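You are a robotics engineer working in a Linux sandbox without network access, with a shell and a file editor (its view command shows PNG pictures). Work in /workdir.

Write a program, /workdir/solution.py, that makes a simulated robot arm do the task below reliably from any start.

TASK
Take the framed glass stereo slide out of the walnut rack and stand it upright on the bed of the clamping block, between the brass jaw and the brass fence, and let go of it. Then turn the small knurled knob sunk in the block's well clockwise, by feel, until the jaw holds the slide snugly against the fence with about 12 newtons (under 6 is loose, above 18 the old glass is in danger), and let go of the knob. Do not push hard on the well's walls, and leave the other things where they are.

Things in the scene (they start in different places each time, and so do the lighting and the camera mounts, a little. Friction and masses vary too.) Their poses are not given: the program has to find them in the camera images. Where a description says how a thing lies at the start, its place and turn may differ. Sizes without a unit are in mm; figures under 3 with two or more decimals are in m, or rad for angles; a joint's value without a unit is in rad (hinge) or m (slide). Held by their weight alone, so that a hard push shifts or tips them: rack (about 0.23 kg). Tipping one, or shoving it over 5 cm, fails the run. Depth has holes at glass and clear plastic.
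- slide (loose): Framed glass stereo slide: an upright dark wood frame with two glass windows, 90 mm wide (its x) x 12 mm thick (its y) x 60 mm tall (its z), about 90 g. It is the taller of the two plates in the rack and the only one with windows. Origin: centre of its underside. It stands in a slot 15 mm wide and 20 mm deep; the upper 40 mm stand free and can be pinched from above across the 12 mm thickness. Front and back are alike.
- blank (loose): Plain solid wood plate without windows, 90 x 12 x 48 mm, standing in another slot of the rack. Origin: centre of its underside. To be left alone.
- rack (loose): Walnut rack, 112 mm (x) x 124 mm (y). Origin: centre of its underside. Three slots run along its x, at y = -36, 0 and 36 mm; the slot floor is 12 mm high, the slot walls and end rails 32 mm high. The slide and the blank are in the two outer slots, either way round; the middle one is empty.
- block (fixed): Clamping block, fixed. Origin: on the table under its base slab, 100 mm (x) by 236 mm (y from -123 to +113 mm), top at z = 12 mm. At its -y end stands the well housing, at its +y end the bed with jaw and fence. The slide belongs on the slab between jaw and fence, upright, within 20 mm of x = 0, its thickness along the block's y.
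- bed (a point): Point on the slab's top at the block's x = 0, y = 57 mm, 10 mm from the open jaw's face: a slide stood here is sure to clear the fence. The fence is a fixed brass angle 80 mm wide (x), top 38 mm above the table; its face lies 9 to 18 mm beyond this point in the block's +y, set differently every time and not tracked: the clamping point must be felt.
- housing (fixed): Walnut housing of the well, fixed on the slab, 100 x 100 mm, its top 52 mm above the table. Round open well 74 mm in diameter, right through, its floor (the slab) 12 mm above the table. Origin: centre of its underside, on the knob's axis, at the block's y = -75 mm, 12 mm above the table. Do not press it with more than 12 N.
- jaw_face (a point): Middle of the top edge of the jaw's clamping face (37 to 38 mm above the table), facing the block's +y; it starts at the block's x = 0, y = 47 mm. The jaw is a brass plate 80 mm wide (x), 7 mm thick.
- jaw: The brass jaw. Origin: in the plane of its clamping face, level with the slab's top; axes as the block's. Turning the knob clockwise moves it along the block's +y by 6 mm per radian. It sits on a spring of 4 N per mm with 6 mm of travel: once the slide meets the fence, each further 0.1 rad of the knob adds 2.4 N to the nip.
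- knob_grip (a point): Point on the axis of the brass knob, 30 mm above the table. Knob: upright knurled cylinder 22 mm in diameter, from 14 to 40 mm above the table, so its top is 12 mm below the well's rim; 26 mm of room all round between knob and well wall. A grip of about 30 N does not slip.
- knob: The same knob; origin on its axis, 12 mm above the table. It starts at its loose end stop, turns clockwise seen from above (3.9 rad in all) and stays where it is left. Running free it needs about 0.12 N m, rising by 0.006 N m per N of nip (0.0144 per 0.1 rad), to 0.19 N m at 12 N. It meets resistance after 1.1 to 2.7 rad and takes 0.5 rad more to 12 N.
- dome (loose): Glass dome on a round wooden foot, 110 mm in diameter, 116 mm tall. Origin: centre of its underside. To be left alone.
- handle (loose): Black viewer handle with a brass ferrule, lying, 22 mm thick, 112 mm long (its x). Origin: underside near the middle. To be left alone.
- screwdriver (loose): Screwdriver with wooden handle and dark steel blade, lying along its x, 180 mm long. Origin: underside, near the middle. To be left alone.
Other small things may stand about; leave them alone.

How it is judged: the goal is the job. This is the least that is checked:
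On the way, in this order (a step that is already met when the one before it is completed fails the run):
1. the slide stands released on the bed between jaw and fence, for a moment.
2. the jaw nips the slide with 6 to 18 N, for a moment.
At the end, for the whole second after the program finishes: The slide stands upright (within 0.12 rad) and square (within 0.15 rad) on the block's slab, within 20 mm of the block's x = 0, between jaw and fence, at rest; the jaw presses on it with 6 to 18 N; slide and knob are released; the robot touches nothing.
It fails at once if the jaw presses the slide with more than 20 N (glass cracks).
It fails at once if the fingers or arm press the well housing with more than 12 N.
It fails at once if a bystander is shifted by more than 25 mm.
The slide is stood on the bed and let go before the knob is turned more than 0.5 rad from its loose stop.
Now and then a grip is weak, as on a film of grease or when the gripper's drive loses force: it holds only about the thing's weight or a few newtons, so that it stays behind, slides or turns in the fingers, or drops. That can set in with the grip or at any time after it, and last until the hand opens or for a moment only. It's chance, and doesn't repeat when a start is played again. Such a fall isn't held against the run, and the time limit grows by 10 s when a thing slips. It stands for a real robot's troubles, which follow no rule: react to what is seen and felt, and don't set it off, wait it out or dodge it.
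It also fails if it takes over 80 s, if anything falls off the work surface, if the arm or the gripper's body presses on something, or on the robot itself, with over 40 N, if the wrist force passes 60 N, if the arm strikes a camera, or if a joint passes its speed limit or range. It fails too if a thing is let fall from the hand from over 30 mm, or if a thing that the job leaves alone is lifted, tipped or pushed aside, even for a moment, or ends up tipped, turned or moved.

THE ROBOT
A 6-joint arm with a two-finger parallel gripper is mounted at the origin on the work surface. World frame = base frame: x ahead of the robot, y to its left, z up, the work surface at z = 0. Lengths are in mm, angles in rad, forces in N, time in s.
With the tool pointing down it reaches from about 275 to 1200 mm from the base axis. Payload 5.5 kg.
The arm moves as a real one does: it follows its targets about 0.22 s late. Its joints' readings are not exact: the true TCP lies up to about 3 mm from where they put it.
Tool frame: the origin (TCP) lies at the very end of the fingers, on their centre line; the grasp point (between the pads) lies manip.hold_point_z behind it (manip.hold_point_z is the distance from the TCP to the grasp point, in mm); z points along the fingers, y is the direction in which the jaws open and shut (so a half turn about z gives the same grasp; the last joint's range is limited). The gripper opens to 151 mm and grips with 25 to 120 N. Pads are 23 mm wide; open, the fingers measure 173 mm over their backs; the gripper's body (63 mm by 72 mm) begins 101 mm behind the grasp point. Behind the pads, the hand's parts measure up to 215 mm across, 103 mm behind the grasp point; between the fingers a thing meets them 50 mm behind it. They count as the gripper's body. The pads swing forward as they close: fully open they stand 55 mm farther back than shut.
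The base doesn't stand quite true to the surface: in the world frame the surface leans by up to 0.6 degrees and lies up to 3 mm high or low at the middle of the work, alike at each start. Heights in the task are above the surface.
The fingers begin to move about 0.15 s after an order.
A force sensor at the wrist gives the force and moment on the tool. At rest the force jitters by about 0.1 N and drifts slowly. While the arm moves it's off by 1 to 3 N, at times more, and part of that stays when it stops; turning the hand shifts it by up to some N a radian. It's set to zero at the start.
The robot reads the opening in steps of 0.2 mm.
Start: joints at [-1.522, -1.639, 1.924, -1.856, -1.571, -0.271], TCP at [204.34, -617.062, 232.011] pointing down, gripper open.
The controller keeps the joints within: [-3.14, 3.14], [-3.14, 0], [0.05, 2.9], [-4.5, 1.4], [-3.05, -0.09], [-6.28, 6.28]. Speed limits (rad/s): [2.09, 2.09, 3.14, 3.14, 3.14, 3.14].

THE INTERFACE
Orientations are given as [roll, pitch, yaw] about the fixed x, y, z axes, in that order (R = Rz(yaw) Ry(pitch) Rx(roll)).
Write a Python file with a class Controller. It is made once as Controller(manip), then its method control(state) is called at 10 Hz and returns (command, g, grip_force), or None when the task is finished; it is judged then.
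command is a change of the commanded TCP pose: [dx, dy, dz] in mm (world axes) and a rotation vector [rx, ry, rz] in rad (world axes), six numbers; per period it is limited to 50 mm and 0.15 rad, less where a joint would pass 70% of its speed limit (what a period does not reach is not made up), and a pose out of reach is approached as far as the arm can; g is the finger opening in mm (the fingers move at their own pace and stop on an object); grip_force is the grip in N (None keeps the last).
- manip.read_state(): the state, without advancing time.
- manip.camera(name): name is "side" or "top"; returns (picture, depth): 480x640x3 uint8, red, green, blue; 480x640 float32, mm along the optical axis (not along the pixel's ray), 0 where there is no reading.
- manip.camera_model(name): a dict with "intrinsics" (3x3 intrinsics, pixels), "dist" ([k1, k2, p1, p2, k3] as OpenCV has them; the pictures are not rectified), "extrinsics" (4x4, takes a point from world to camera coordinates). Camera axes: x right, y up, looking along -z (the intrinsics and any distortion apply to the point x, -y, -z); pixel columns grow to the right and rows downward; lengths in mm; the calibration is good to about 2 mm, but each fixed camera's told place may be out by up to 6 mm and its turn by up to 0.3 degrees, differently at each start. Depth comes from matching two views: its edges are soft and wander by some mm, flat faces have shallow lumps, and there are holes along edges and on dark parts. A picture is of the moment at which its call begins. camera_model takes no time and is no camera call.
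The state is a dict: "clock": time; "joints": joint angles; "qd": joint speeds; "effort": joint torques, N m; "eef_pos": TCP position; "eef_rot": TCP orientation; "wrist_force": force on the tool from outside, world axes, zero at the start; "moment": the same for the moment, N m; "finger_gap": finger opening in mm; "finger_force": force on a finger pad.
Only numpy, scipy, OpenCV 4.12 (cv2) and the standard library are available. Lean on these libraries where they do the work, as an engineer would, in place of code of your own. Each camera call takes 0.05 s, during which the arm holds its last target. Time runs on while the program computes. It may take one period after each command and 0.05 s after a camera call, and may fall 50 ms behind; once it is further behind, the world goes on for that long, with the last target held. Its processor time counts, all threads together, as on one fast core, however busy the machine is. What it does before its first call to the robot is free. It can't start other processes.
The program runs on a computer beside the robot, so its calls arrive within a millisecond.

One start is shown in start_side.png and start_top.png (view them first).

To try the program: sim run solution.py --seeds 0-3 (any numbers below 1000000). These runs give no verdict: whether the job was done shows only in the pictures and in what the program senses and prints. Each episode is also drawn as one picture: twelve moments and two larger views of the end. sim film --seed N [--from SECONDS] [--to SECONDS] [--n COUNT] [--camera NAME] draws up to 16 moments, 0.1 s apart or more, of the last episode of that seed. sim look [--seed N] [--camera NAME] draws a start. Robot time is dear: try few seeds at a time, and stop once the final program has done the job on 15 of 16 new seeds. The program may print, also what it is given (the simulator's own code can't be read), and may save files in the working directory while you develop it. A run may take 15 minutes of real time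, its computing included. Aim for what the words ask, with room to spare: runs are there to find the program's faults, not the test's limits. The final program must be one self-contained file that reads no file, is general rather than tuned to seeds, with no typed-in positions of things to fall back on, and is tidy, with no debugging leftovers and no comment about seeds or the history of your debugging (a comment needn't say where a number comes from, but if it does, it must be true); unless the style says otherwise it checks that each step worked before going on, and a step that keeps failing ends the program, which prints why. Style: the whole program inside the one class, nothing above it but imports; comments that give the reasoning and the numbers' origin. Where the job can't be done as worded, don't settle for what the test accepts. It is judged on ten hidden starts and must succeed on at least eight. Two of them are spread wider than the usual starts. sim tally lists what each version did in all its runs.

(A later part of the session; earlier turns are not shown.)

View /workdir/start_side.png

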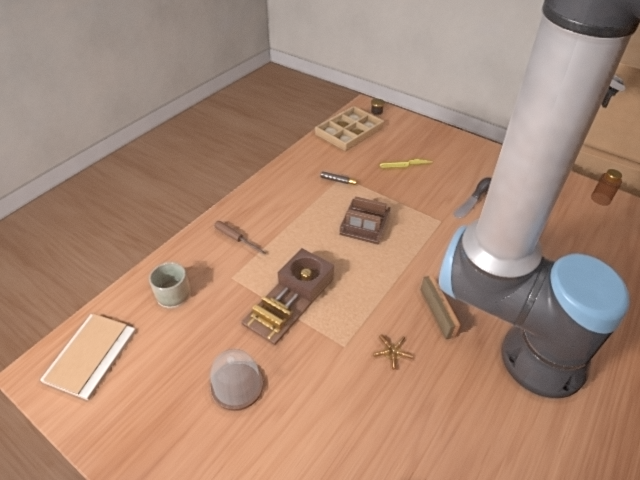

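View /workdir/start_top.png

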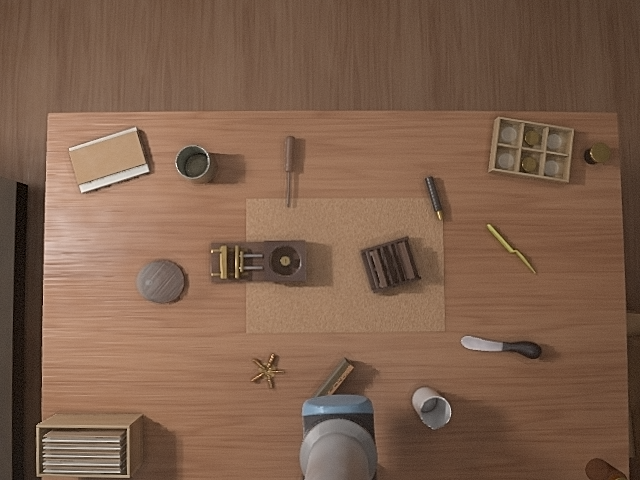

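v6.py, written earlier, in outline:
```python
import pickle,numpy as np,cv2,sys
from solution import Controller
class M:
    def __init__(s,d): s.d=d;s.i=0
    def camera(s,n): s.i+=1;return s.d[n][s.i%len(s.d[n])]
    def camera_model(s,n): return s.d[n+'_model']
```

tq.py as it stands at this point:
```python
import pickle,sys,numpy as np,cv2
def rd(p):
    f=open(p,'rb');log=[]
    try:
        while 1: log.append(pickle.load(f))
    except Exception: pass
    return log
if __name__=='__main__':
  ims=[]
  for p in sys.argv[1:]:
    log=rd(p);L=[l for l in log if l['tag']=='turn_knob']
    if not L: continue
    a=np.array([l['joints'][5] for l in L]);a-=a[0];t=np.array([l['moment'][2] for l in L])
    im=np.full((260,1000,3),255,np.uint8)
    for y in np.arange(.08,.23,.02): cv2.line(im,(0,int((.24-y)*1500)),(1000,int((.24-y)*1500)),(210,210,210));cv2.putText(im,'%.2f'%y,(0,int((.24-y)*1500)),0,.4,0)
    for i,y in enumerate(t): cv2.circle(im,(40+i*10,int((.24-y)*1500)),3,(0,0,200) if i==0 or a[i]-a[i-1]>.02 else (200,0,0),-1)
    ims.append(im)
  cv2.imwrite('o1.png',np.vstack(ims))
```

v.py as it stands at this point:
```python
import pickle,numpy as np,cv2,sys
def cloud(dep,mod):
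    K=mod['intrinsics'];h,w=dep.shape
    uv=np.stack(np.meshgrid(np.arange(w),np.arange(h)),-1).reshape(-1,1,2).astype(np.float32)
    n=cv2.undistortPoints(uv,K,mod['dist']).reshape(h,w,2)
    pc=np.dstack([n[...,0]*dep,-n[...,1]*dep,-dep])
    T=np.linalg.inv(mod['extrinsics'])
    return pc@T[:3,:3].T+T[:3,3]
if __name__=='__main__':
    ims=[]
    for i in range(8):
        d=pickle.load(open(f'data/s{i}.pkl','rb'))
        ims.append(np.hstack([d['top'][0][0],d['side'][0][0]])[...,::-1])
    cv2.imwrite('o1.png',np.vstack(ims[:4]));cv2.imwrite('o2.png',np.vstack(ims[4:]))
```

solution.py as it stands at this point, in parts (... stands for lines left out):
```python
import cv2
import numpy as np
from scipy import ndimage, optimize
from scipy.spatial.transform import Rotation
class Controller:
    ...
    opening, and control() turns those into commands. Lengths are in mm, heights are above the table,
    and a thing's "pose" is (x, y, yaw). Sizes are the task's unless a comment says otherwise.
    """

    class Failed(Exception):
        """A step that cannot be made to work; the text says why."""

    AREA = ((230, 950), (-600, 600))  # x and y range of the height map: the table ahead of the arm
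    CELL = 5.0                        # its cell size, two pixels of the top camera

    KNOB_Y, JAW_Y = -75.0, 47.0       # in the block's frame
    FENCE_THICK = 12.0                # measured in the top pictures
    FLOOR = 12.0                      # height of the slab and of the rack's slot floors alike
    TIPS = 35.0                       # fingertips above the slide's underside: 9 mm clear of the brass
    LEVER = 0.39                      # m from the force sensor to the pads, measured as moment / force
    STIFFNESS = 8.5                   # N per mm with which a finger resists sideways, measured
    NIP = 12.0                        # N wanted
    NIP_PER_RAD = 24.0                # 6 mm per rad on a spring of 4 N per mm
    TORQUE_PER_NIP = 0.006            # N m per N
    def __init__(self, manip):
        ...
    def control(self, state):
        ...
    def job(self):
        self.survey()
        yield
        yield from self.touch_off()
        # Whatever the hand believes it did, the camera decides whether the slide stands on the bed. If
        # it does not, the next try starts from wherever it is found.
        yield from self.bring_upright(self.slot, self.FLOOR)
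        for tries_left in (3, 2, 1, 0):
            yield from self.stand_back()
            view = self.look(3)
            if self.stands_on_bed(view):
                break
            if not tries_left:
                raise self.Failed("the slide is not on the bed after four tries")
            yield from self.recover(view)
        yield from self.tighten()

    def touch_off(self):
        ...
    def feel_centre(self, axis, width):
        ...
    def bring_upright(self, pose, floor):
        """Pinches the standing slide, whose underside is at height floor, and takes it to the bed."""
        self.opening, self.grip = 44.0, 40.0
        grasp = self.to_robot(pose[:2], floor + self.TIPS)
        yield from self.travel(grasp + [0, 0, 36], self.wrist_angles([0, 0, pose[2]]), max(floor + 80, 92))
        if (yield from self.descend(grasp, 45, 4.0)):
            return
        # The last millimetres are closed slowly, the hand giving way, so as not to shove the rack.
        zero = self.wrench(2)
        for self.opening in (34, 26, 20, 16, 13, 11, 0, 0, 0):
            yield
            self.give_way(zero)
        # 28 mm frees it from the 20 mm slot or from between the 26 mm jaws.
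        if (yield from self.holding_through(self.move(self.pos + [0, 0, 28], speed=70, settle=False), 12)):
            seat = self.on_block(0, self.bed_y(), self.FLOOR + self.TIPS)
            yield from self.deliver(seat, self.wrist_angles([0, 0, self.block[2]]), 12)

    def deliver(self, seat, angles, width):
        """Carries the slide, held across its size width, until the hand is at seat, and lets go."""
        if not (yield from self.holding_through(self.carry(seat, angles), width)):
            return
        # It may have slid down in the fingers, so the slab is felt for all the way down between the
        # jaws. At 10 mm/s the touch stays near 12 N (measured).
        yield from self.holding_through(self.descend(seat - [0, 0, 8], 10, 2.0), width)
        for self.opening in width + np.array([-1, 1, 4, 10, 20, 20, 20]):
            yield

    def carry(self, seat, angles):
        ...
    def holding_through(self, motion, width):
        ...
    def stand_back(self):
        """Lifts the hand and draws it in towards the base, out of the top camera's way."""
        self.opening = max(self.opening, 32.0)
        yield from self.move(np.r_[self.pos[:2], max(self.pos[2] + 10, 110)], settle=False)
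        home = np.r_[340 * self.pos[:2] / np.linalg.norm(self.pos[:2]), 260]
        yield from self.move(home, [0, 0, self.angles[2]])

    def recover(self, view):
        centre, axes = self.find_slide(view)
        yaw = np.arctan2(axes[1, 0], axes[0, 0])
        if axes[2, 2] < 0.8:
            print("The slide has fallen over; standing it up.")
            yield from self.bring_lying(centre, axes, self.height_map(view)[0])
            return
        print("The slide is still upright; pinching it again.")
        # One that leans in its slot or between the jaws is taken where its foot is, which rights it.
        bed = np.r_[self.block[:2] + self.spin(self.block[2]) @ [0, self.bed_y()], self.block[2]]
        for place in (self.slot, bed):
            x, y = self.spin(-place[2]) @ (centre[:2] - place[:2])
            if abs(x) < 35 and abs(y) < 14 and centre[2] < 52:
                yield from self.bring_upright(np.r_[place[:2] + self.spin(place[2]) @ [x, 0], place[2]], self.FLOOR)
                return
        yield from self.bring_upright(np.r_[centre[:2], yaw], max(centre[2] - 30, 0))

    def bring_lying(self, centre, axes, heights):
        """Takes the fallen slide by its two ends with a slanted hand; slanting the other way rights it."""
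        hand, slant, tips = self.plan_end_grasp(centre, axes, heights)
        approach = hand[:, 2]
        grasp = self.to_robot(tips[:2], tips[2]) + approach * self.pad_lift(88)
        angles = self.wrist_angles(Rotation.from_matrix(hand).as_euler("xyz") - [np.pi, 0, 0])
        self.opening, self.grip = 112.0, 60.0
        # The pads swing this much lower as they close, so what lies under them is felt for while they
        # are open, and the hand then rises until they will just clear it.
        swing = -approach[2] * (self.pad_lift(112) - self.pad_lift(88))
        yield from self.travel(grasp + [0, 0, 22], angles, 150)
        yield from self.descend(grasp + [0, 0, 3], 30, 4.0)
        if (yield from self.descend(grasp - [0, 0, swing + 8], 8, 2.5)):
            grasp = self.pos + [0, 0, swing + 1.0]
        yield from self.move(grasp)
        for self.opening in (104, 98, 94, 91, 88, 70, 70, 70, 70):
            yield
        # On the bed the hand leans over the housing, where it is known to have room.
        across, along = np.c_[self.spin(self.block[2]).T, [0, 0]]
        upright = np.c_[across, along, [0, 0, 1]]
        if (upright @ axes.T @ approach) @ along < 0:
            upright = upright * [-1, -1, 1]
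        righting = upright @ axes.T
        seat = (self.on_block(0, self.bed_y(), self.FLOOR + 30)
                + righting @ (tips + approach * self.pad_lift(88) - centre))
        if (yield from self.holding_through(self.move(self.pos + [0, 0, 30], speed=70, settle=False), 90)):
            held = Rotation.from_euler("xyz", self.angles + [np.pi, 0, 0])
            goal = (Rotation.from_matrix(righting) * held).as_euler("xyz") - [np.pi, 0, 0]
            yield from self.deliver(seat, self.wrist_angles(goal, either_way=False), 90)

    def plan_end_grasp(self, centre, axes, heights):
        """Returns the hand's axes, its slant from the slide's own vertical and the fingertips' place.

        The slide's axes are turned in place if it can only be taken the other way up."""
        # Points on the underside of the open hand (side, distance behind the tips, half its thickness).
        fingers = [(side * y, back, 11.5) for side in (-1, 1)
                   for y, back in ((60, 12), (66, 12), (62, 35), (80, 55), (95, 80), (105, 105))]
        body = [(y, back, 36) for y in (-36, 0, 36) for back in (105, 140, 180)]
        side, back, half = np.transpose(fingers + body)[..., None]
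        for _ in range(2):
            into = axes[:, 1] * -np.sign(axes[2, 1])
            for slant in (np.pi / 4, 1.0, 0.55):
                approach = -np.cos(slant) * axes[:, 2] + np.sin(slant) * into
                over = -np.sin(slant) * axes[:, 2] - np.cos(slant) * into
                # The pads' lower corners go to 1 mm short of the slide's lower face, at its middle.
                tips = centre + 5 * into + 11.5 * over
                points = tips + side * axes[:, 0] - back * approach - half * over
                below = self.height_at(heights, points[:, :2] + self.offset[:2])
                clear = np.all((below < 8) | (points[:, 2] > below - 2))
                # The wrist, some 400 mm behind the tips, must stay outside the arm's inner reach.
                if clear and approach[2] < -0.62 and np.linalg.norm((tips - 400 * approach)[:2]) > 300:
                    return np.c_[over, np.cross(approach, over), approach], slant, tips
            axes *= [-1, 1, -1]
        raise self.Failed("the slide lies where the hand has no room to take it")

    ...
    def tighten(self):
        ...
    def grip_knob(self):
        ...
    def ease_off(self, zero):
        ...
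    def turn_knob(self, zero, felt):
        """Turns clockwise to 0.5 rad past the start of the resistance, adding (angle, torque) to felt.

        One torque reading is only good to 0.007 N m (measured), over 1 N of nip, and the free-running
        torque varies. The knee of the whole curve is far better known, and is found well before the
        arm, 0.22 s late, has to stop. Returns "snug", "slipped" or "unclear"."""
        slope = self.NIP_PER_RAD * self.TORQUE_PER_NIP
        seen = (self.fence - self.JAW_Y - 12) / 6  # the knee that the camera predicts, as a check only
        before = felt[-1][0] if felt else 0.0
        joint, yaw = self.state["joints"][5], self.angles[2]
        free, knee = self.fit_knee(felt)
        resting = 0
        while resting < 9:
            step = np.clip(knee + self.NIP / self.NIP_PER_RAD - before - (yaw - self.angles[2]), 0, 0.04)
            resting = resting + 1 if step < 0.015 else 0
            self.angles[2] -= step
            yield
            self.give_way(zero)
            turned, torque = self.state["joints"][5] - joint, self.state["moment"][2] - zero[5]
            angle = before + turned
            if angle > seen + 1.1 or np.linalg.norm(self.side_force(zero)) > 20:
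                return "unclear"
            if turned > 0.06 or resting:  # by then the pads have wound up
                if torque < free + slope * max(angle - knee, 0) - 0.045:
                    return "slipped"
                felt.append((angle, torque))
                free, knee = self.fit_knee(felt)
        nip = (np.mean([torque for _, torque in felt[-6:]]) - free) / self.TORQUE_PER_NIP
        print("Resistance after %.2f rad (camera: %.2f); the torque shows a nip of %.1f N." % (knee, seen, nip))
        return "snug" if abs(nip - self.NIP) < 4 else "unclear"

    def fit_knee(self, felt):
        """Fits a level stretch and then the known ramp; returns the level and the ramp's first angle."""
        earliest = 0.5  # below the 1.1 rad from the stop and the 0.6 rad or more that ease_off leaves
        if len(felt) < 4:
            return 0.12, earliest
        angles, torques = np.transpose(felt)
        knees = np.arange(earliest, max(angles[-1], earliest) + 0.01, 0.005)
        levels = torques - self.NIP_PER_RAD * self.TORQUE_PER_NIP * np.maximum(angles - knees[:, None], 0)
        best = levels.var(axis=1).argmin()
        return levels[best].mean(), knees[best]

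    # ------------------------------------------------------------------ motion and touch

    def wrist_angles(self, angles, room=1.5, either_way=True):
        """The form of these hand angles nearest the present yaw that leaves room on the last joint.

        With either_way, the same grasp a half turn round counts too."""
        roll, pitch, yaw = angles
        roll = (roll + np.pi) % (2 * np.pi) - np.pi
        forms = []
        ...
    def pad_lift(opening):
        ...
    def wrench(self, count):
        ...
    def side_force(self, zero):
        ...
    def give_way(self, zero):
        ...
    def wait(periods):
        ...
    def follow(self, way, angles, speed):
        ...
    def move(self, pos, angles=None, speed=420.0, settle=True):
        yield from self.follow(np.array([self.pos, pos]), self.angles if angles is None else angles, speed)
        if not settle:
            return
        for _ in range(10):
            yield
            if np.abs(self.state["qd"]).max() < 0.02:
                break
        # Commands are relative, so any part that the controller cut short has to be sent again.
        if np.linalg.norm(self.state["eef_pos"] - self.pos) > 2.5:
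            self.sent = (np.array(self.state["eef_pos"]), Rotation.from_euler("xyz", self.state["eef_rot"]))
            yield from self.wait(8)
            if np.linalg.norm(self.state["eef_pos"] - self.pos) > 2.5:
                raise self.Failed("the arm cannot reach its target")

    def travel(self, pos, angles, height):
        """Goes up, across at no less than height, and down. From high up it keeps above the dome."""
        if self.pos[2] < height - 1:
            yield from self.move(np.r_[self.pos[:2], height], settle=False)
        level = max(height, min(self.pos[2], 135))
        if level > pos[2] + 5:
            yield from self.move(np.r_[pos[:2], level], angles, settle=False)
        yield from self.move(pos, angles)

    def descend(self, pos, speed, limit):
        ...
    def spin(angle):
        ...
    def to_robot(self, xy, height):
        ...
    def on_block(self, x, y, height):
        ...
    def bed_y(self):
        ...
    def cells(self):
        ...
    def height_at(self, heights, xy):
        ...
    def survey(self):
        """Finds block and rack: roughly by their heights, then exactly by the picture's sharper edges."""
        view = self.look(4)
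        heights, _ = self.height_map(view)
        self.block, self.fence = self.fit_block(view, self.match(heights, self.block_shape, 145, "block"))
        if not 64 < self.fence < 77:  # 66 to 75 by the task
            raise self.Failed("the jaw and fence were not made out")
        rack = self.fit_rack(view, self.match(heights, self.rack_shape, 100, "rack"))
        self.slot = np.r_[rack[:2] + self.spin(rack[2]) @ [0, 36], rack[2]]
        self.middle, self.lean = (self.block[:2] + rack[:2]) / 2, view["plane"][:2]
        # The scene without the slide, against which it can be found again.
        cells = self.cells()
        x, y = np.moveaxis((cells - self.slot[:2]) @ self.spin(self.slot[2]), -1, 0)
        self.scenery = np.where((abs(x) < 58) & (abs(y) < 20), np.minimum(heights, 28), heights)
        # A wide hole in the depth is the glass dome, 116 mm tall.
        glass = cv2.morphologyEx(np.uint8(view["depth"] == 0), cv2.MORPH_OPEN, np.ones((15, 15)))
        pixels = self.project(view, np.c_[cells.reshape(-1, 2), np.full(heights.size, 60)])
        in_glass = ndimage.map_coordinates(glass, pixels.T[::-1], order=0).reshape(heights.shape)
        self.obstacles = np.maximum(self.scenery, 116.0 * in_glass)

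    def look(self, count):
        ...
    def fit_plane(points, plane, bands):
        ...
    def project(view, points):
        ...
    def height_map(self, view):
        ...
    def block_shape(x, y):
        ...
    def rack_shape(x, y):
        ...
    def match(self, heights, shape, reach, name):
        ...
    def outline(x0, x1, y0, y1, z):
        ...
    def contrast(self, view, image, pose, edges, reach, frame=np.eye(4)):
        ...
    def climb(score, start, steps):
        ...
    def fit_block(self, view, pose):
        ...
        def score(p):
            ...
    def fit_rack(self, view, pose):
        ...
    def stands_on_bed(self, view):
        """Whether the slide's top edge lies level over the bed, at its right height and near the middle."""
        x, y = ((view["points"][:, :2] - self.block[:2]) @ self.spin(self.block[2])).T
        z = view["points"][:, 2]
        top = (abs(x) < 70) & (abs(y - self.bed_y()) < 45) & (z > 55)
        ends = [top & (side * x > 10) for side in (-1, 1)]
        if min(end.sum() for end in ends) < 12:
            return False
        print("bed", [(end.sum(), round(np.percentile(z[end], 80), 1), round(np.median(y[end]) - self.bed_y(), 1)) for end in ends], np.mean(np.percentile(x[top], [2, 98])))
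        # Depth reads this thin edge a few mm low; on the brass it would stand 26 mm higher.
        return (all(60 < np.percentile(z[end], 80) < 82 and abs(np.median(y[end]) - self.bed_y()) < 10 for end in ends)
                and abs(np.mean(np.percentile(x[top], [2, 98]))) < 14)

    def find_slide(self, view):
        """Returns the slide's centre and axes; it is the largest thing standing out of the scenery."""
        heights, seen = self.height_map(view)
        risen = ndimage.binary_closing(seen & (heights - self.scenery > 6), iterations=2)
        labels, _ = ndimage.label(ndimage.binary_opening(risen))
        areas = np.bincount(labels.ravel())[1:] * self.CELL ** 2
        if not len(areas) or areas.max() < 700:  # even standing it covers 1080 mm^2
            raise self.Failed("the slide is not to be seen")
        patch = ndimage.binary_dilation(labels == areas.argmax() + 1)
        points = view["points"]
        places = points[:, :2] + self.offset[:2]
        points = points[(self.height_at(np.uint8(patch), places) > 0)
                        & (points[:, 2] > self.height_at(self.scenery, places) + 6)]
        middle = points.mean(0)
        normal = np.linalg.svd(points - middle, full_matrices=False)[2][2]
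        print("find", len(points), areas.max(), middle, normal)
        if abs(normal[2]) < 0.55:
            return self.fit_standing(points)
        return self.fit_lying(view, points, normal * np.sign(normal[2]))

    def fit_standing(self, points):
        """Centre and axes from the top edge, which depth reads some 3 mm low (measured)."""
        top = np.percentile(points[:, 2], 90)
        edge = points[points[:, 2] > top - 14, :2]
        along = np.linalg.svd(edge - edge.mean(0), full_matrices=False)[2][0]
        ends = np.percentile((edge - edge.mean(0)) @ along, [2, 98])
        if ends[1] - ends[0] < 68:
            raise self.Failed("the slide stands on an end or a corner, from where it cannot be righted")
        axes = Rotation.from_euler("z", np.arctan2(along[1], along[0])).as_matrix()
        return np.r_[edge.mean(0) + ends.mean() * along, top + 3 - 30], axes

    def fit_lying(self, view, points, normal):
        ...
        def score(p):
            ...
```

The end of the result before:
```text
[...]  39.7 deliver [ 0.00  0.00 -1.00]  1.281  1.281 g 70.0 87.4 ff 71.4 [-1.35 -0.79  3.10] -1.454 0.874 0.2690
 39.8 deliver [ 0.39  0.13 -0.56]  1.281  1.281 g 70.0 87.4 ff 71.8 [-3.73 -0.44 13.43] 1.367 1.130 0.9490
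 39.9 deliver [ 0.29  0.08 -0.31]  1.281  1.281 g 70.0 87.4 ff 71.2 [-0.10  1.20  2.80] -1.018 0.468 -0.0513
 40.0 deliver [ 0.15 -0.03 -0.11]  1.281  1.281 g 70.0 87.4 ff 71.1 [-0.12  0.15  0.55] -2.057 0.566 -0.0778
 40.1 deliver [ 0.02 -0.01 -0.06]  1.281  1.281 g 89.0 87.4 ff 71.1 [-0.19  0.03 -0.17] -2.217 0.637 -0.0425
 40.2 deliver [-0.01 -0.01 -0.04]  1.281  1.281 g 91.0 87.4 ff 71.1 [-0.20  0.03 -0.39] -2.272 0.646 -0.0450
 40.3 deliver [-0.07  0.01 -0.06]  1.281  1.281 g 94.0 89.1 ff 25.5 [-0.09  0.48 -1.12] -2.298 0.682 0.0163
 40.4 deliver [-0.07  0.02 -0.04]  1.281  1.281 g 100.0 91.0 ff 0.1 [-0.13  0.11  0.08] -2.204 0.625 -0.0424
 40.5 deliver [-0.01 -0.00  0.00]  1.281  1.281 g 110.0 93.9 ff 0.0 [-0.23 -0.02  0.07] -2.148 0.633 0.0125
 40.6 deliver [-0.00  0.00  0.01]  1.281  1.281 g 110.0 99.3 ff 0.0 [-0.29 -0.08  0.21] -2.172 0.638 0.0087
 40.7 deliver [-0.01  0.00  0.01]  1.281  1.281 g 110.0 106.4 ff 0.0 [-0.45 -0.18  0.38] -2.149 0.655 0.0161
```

```bash
cd /workdir; python3 - <<'E'
t=open('solution.py').read()
def sub(a,b,new):
    global t
    i=t.index(a);j=t.index(b,i);t=t[:i]+new+t[j:]
def rep(a,b):
    global t
    assert t.count(a)==1,a;t=t.replace(a,b)
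rep("((230, 950), (-600, 600)) ","((200, 980), (-600, 600)) ")
sub("        slope = self.NIP_PER_RAD * self.TORQUE_PER_NIP\n","    # ------------------------------------------------------------------ motion",'''        seen = (self.fence - self.JAW_Y - 12) / 6  # the knee that the camera predicts, as a check only
        # After a slip the knob may have run on by up to 0.1 rad before the fingers opened.
        before = felt[-1][0] + 0.05 if felt else 0.0
        joint, yaw = self.state["joints"][5], self.angles[2]
        free, knee = self.fit_knee(felt)
        resting = 0
        while resting < 8:
            step = np.clip(knee + self.NIP / self.NIP_PER_RAD - before - (yaw - self.angles[2]), 0, 0.04)
            resting = resting + 1 if step < 0.015 else 0
            self.angles[2] -= step
            yield
            self.give_way(zero)
            turned, torque = self.state["joints"][5] - joint, self.state["moment"][2] - zero[5]
            angle = before + turned
            if angle > seen + 1.1 or np.linalg.norm(self.side_force(zero)) > 20:
                return "unclear"
            if turned > 0.06:  # by then the pads have wound up
                if torque < free + self.ramp(angle - knee) - 0.045:  # six times the noise
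                    return "slipped"
                felt.append((angle, torque))
                free, knee = self.fit_knee(felt)
        # The angle says that the nip is right; the last torques have to agree.
        angles, torques = np.transpose(felt[-6:])
        nip = (np.mean(torques - free - self.ramp(angles - knee)) + self.ramp(angle - knee)) / self.TORQUE_PER_NIP
        print("Resistance after %.2f rad (camera: %.2f); the torque shows a nip of %.1f N." % (knee, seen, nip))
        return "snug" if abs(nip - self.NIP) < 4 else "unclear"

    def ramp(self, past_knee):
        return self.TORQUE_PER_NIP * self.NIP_PER_RAD * np.maximum(past_knee, 0)

    def fit_knee(self, felt):
        """Fits a level stretch and then the known ramp; returns the level and the ramp's first angle.

        Only the last 1.3 rad count, as the sensor's zero drifts while the hand turns, and the first
        0.4 rad of them are taken as level: the free run is at least 1.1 rad, or 0.6 after ease_off."""
        if len(felt) < 4:
            return 0.12, 1.1
        angles, torques = np.transpose([pair for pair in felt if pair[0] > felt[-1][0] - 1.3])
        knees = np.arange(angles[0] + 0.4, max(angles[-1], angles[0] + 0.4) + 0.01, 0.005)
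        levels = torques - self.ramp(angles - knees[:, None])
        best = levels.var(axis=1).argmin()
        return levels[best].mean(), knees[best]

''')
sub("        # Commands are relative","    def travel",'''        # Commands are relative, so once the arm is at rest, whatever the controller cut short is sent again.
        for resend in (False, True, False):
            if np.linalg.norm(self.state["eef_pos"] - self.pos) < 2.0:
                return
            if resend:
                self.sent = (np.array(self.state["eef_pos"]), Rotation.from_euler("xyz", self.state["eef_rot"]))
            yield from self.wait(5)
        raise self.Failed("the arm cannot reach its target")

''')
rep("        self.opening = max(self.opening, 32.0)\n","        if self.opening < 32:\n            self.opening = 32.0\n            yield from self.wait(4)\n")
rep('''        if not 64 < self.fence < 77:  # 66 to 75 by the task
''','''        if not 62 < self.fence < 79:  # 66 to 75 by the task
''')
sub("        top = (abs(x) < 70)","    def find_slide",'''        top = (abs(x) < 70) & (abs(y - self.bed_y()) < 45) & (z > 52)
        ends = [top & (side * x > 10) for side in (-1, 1)]
        if min(end.sum() for end in ends) < 12:
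            return False
        print("bed", [(int(end.sum()), float(round(np.percentile(z[end], 80), 1)), float(round(np.median(y[end]) - self.bed_y(), 1))) for end in ends], np.mean(np.percentile(x[top], [2, 98])))
        # Depth reads this thin edge, 72 mm up, some 9 mm low and lets it wander 6 mm sideways (measured).
        # On the brass it would stand 26 mm higher.
        return (all(54 < np.percentile(z[end], 80) < 77 and abs(np.median(y[end]) - self.bed_y()) < 11 for end in ends)
                and abs(np.mean(np.percentile(x[top], [2, 98]))) < 14)

''')
rep("reads some 3 mm low (measured)","reads some 8 mm low (measured)")
rep("top + 3 - 30]","top + 8 - 30]")
rep("hand, slant, tips = self","hand, tips = self")
rep("approach], slant, tips","approach], tips")
rep("Returns the hand's axes, its slant from the slide's own vertical and the fingertips' place.","Returns the hand's axes and the fingertips' place, trying several slants from the slide's vertical.")
open('solution.py','w').write(t)
E
sed -i 's/self.block\[0\]\/1/self.block[1]/' wrap.txt
echo '{"173":["holding_through",0.0,1.0,13],"155":["carry",0.7,0.5,13],"132":["carry",1.3,0.5,13],"26":["turn_knob",5.7,0.3,23]}' > cfg.json
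cat solution.py wrap.txt > dev.py; sim run dev.py --seeds 0-1 ; sim run dev.py --seeds 3-4
```

```text
seed 0: ran (56.82 s, 1.32 s of it while the program computed)
  peaks (forces smoothed over 0.04 s; joint_speed as a share of its limit): {'wrist_N': 27.25, 'joint_speed': 0.47}
  printed:
    data/log_885d15
    0.0 job; 1.4 touch_off; block [546.7  172.85  -0.34] 74.0 slot [ 516.22 -277.19    2.82] off [-4.73 -0.55  0.  ]
    14.1 bring_upright; 19.9 deliver; The slide is not in the fingers.
    seated [ -50.4  -507.16   49.55]
    20.5 stand_back; find 348 2775.0 [ 522.89 -278.36   55.37] [-0.32 -0.92  0.22]
    slide [ 521.49 -276.54   48.27] [-0.94  0.34  0.   -0.34 -0.94  0.    0.    0.    1.  ] held [ 516.28 -277.28]
    The slide is still upright; pinching it again.
    23.1 bring_upright; 28.3 deliver; seated [ 0.46  0.07 -0.09]
    36.5 stand_back; bed [(87, 65.3, 3.1), (99, 64.2, 1.8)] -0.26900708032675524
    38.7 tighten; 42.9 grip_knob; 44.5 turn_knob; Resistance after 2.62 rad (camera: 2.50); the torque shows a nip of 10.9 N.
    53.3 tighten; 55.5 end; 
seed 1: ran (43.73 s, 1.28 s of it while the program computed)
  peaks (forces smoothed over 0.04 s; joint_speed as a share of its limit): {'wrist_N': 13.29, 'joint_speed': 0.44}
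  printed:
    data/log_46184a
    0.0 job; 1.5 touch_off; block [631.79 155.25   0.31] 66.5 slot [ 602.54 -141.85   -0.14] off [ 6.85 -6.52  0.  ]
    13.4 bring_upright; 18.9 deliver; seated [-0.09 -0.01 -0.72]
    26.7 stand_back; bed [(60, 63.8, -1.9), (51, 63.3, 2.9)] -1.3305687060791378
    29.0 tighten; 33.5 grip_knob; 35.1 turn_knob; Resistance after 1.28 rad (camera: 1.25); the torque shows a nip of 10.4 N.
    40.2 tighten; 42.4 end; 
seed 0 drawn, picture: /workdir/pics/film_21_0.png
seed 1 drawn, picture: /workdir/pics/film_21_1.png
2 run
seed 3: ran (44.22 s, 1.17 s of it while the program computed)
  peaks (forces smoothed over 0.04 s; joint_speed as a share of its limit): {'wrist_N': 17.58, 'joint_speed': 0.51}
  printed:
    data/log_2766db
    0.0 job; 1.4 touch_off; block [501.82 132.4    0.05] 67.0 slot [ 589.09 -211.4    -2.51] off [-0.8   4.88  0.  ]
    14.0 bring_upright; 19.6 deliver; seated [-0.07  0.    2.3 ]
    27.3 stand_back; bed [(80, 66.1, 1.8), (62, 64.3, 2.6)] -3.933887689680958
    29.3 tighten; 33.5 grip_knob; 35.1 turn_knob; Resistance after 1.38 rad (camera: 1.33); the torque shows a nip of 10.8 N.
    40.6 tighten; 42.9 end; 
seed 4: ran (49.13 s, 1.18 s of it while the program computed)
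  peaks (forces smoothed over 0.04 s; joint_speed as a share of its limit): {'wrist_N': 27.33, 'joint_speed': 0.42}
  printed:
    data/log_d444e7
    0.0 job; 1.4 touch_off; block [559.7   26.18  -0.3 ] 70.8 slot [ 597.32 -241.68   -0.18] off [ 2.9  -2.76  0.  ]
    13.8 bring_upright; 19.2 deliver; seated [ 0.61 -0.11  0.02]
    26.9 stand_back; bed [(30, 59.6, 2.5), (48, 61.3, -2.4)] 3.7714308896885953
    29.0 tighten; 33.3 grip_knob; 34.9 turn_knob; 40.8 tighten; The knob is not snug yet (slipped); taking a new grip.
    42.2 grip_knob; 43.8 turn_knob; Resistance after 2.05 rad (camera: 1.96); the torque shows a nip of 11.2 N.
    45.5 tighten; 47.8 end; 
seed 3 drawn, picture: /workdir/pics/film_23_3.png
seed 4 drawn, picture: /workdir/pics/film_23_4.png
2 run
```

```bash
cd /workdir; python3 - <<'E'
t=open('solution.py').read()
def sub(a,b,new):
    global t
    i=t.index(a);j=t.index(b,i);t=t[:i]+new+t[j:]
def rep(a,b):
    global t
    assert t.count(a)==1,a;t=t.replace(a,b)
sub("        # Whatever the hand believes","        yield from self.tighten()",'''        # The slide counts as placed only if the hand set it down and the camera then sees it standing
        # there. Otherwise the next try starts from wherever it is found.
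        set_down = yield from self.bring_upright(self.slot, self.FLOOR)
        for tries_left in (3, 2, 1, 0):
            yield from self.stand_back()
            view = self.look(3)
            if set_down and self.stands_on_bed(view):
                break
            if not tries_left:
                raise self.Failed("the slide is not on the bed after four tries")
            set_down = yield from self.recover(view)
''')
rep('''and takes it to the bed."""''','''and takes it to the bed.

        This and the other steps that move the slide return whether the hand set it down there."""''')
rep('''45, 4.0)):
            return
''','''45, 4.0)):
            return False
''')
sub("        if (yield from self.holding_through(self.move(self.pos + [0, 0, 28]","    def deliver",'''        if not (yield from self.holding_through(self.move(self.pos + [0, 0, 28], speed=70, settle=False), 12)):
            return False
        seat = self.on_block(0, self.bed_y(), self.FLOOR + self.TIPS)
        return (yield from self.deliver(seat, self.wrist_angles([0, 0, self.block[2]]), 12))

''')
rep('''angles), width)):
            return
''','''angles), width)):
            return False
''')
rep("        yield from self.holding_through(self.descend(seat","        held = yield from self.holding_through(self.descend(seat")
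rep('''10, 20, 20, 20]):
            yield
''','''10, 20, 20, 20]):
            yield
        return held
''')
rep('''            yield from self.bring_lying(centre, axes, self.height_map(view)[0])
            return
''','''            return (yield from self.bring_lying(centre, axes, self.height_map(view)[0]))
''')
sub("            if abs(x) < 35 and","    def bring_lying",'''            if abs(x) < 35 and abs(y) < 16 and centre[2] < 57:
                foot = np.r_[place[:2] + self.spin(place[2]) @ [x, 0], place[2]]
                return (yield from self.bring_upright(foot, self.FLOOR))
        return (yield from self.bring_upright(np.r_[centre[:2], yaw], max(centre[2] - 30, 0)))

''')
sub("        if (yield from self.holding_through(self.move(self.pos + [0, 0, 30]","    def plan_end_grasp",'''        if not (yield from self.holding_through(self.move(self.pos + [0, 0, 30], speed=70, settle=False), 90)):
            return False
        goal = Rotation.from_matrix(righting) * Rotation.from_euler("xyz", self.angles + [np.pi, 0, 0])
        angles = self.wrist_angles(goal.as_euler("xyz") - [np.pi, 0, 0], either_way=False)
        return (yield from self.deliver(seat, angles, 90))

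''')
sub("        top = (abs(x) < 70)","    def find_slide",'''        # Depth reads this thin edge, 72 mm up, 6 to 13 mm low and lets it wander 6 mm sideways (measured).
        # Standing on the brass it would be 26 mm higher; lying on the brass it would be broad.
        aside = abs(y - self.bed_y())
        top = (abs(x) < 70) & (aside < 45) & (z > 47)
        ends = [top & (side * x > 10) for side in (-1, 1)]
        print("bed", [(int(end.sum()), float(round(np.percentile(z[end], 80), 1)), float(round(np.median(aside[end]), 1))) for end in ends if end.any()])
        return all(end.sum() > 15 and 52 < np.percentile(z[end], 80) < 77 and np.median(aside[end]) < 11 for end in ends)

''')
open('solution.py','w').write(t)
E
sed -i "s/yield from _C.deliver(self,seat,angles,width);print('seated',self.state\['eef_pos'\]-seat)/r=yield from _C.deliver(self,seat,angles,width);print('seated',self.state['eef_pos']-seat);return r/" wrap.txt
cat > chk.py <<'E'
from v6 import *;from tq import rd;import glob
from scipy.optimize import least_squares
np.set_printoptions(suppress=True,precision=3)
for p in glob.glob('data/log_??????.pkl'):
    L=[l for l in rd(p) if l['tag']=='turn_knob']
    if not L: continue
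    a=np.array([l['joints'][5] for l in L]);t=np.array([l['moment'][2] for l in L]);mv=np.array([l['qd'][5]>.25 for l in L]);k=mv&(a>a[-1]-1.3)
    r=least_squares(lambda x:x[0]+x[1]*np.maximum(a[k]-x[2],0)-t[k],[.13,.144,a[-1]-.5]).x
    print(p,r[:2],round(a[-1]-r[2],2),'rest resid',(t[-4:]-r[0]-r[1]*(a[-4:]-r[2])).mean().round(4))
for i in range(8):
    d=pickle.load(open(f'data/s{i}.pkl','rb'));c=Controller(M(d));v=c.look(4);H,_=c.height_map(v);out=[]
    for shape,reach in((c.block_shape,145),(c.rack_shape,100)):
        half=int(reach/5);x,y=np.mgrid[-half:half+1,-half:half+1]*5.;E=[]
        for yaw in np.arange(-np.pi,np.pi,np.pi/24):
            cs,s=np.cos(yaw),np.sin(yaw);h,m=map(np.float32,shape(cs*x+s*y,cs*y-s*x));E.append(cv2.matchTemplate(H,cv2.GaussianBlur(h,(0,0),.8),cv2.TM_SQDIFF,mask=m)/m.sum())
        E=np.sqrt(E);k,r,cc=np.unravel_index(E.argmin(),E.shape);flip=E[(np.arange(18,31)+k)%48].min();F=E.copy();F[:,max(r-12,0):r+12,max(cc-12,0):cc+12]=99
        out+=[E.min(),flip,F.min()]
    print(i,np.array(out))
E
python3 chk.py; for f in data/log_{885d15_2,d444e7_1,efe80b_2,2766db_1}.snap; do python3 v6.py $f | grep bed; done
echo '{"155":["deliver",0.7,0.5,13],"132":["deliver",1.2,0.5,13],"228":["deliver",2.9,0.5,13],"133":["deliver",0.35,0.5,13]}' > cfg.json
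cat solution.py wrap.txt > dev.py; sim run dev.py --seeds 1,3,5,7
```

```text
data/log_2766db.pkl [0.13  0.115] 0.59 rest resid 0.0005
data/log_885d15.pkl [0.132 0.104] 0.6 rest resid 0.0044
data/log_a49d24.pkl [0.119 0.155] 0.48 rest resid -0.0055
data/log_efe80b.pkl [0.132 0.133] 0.56 rest resid -0.0135
data/log_46184a.pkl [0.133 0.127] 0.54 rest resid -0.0012
data/log_d444e7.pkl [0.131 0.2  ] 0.36 rest resid -0.0052
0 [ 7.148 11.867 11.376  7.107  7.998 10.715]
1 [ 6.328 11.523 10.687  6.668  7.624 10.219]
2 [ 6.43  12.464 11.087  7.355  7.646 10.439]
3 [ 6.539 11.379 11.215  5.512  6.739 11.157]
4 [ 5.952 10.811 10.811  6.548  7.363 10.026]
5 [ 6.289 11.49  11.49   6.958  7.919 10.004]
6 [ 6.021 11.645 11.51   5.441  6.515  9.979]
7 [ 6.652 11.634 11.436  6.042  6.871 10.345]
bed [(109, 65.1, 4.0), (113, 64.2, 4.0)]
bed [(45, 59.1, 2.4), (65, 60.8, 3.3)]
bed [(87, 60.2, 3.5), (63, 61.8, 6.1)]
bed [(95, 65.6, 3.5), (76, 64.1, 3.6)]
seed 1: ran (68.9 s, 1.75 s of it while the program computed)
  peaks (forces smoothed over 0.04 s; joint_speed as a share of its limit): {'wrist_N': 20.97, 'joint_speed': 0.64}
  printed:
    data/log_f89908
    0.0 job; 1.5 touch_off; block [631.79 155.25   0.31] 66.5 slot [ 602.54 -141.85   -0.14] off [ 6.85 -6.52  0.  ]
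    13.4 bring_upright; 18.9 deliver; The slide is not in the fingers.
    seated [ -95.96 -172.21   55.15]
    20.4 stand_back; find 441 4000.0 [583.15 -78.12  11.79] [0.07 0.05 1.  ]
    slide [577.72 -74.41   6.  ] [ 0.98 -0.21  0.    0.    0.    1.   -0.21 -0.98  0.  ] held [515.54  -1.89]
    The slide has fallen over; standing it up.
    22.9 bring_lying; The slide is not in the fingers.
    31.6 stand_back; find 430 3975.0 [588.05 -76.43  11.34] [0.07 0.02 1.  ]
    slide [587.34 -75.37   6.  ] [ 0.98 -0.21  0.    0.    0.    1.   -0.21 -0.98  0.  ] held [581.41 -57.21]
    The slide has fallen over; standing it up.
    33.7 bring_lying; 42.2 deliver; seated [ 0.11  0.05 -2.47]
    51.5 stand_back; bed [(89, 64.2, 3.4), (79, 63.3, 4.3)]
    53.8 tighten; 58.7 grip_knob; 60.3 turn_knob; Resistance after 1.23 rad (camera: 1.25); the torque shows a nip of 11.7 N.
    65.4 tighten; 67.6 end; 
seed 3: ran (59.28 s, 1.38 s of it while the program computed)
  peaks (forces smoothed over 0.04 s; joint_speed as a share of its limit): {'wrist_N': 22.11, 'joint_speed': 0.59}
  printed:
    data/log_86b0ef
    0.0 job; 1.5 touch_off; block [501.82 132.4    0.05] 67.0 slot [ 589.09 -211.4    -2.51] off [-0.8   4.88  0.  ]
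    14.1 bring_upright; 19.7 deliver; The slide is not in the fingers.
    seated [ 75.18 -37.55  55.48]
    21.7 stand_back; find 474 3925.0 [681.13  76.39  10.61] [ 0.02 -0.    1.  ]
    slide [680.53  67.63   6.  ] [ 0.81  0.58 -0.    0.    0.    1.    0.58 -0.81 -0.  ] held [597.92 125.23]
    The slide has fallen over; standing it up.
    24.1 bring_lying; 32.8 deliver; seated [ 0.09 -0.19  0.34]
    41.8 stand_back; bed [(97, 64.8, 4.5), (90, 62.0, 4.0)]
    43.9 tighten; 48.8 grip_knob; 50.4 turn_knob; Resistance after 1.38 rad (camera: 1.33); the torque shows a nip of 11.0 N.
    55.8 tighten; 58.0 end; 
seed 5: ran (64.48 s, 1.48 s of it while the program computed)
  peaks (forces smoothed over 0.04 s; joint_speed as a share of its limit): {'wrist_N': 22.06, 'joint_speed': 0.44}
  printed:
    data/log_840c47
    0.0 job; 1.5 touch_off; block [653.94 132.73  -0.15] 74.6 slot [ 598.71 -291.33   -3.14] off [1.25 1.74 0.  ]
    14.5 bring_upright; 20.3 deliver; The slide is not in the fingers.
    seated [-131.58 -392.19   55.92]
    21.5 stand_back; find 412 3975.0 [ 594.89 -358.17    9.62] [-0.01  0.04  1.  ]
    slide [ 597.2  -351.36    6.  ] [ 1.   -0.01  0.    0.    0.    1.   -0.01 -1.   -0.  ] held [ 543.19 -233.9 ]
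    The slide has fallen over; standing it up.
    23.9 bring_lying; 33.2 deliver; seated [ 0.27  0.13 -5.25]
    43.1 stand_back; bed [(95, 61.6, 3.8), (66, 65.4, 2.5)]
    45.5 tighten; 50.4 grip_knob; 52.0 turn_knob; Resistance after 2.80 rad (camera: 2.59); the torque shows a nip of 11.0 N.
    61.0 tighten; 63.2 end; 
seed 7: ran (57.79 s, 1.39 s of it while the program computed)
  peaks (forces smoothed over 0.04 s; joint_speed as a share of its limit): {'wrist_N': 20.18, 'joint_speed': 0.48}
  printed:
    data/log_5d6c6f
    0.0 job; 1.5 touch_off; block [569.24 227.58  -0.19] 69.5 slot [ 527.38 -186.03   -2.85] off [-0.16  3.32  0.  ]
    14.6 bring_upright; 20.4 deliver; The slide is not in the fingers.
    seated [-0.01  0.01 29.02]
    24.8 stand_back; find 437 3275.0 [587.44 292.22  44.29] [-0.17 -0.99 -0.03]
    slide [588.12 290.91  41.98] [-0.98  0.2   0.   -0.2  -0.98  0.    0.    0.    1.  ] held [580.41 284.77]
    The slide is still upright; pinching it again.
    27.1 bring_upright; 32.6 deliver; seated [0.15 0.06 0.54]
    39.3 stand_back; bed [(87, 62.4, 3.6), (106, 66.7, 4.3)]
    41.6 tighten; 45.9 grip_knob; 47.5 turn_knob; Resistance after 1.91 rad (camera: 1.75); the torque shows a nip of 12.3 N.
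    54.3 tighten; 56.5 end; 
seed 1 drawn, picture: /workdir/pics/film_27_1.png
seed 3 drawn, picture: /workdir/pics/film_27_3.png
seed 5 drawn, picture: /workdir/pics/film_27_5.png
seed 7 drawn, picture: /workdir/pics/film_27_7.png
4 run
Traceback (most recent call last):
  File "/workdir/v6.py", line 15, in <module>
    try: ce,ax=c.find_slide(v);print(f,ok,ce,ax.T.ravel())
               ~~~~~~~~~~~~^^^
  File "/workdir/solution.py", line 666, in find_slide
    risen = ndimage.binary_closing(seen & (heights - self.scenery > 6), iterations=2)
                                           ~~~~~~~~^~~~~~~~~~~~~~
ValueError: operands could not be broadcast together with shapes (156,240) (144,240)
```

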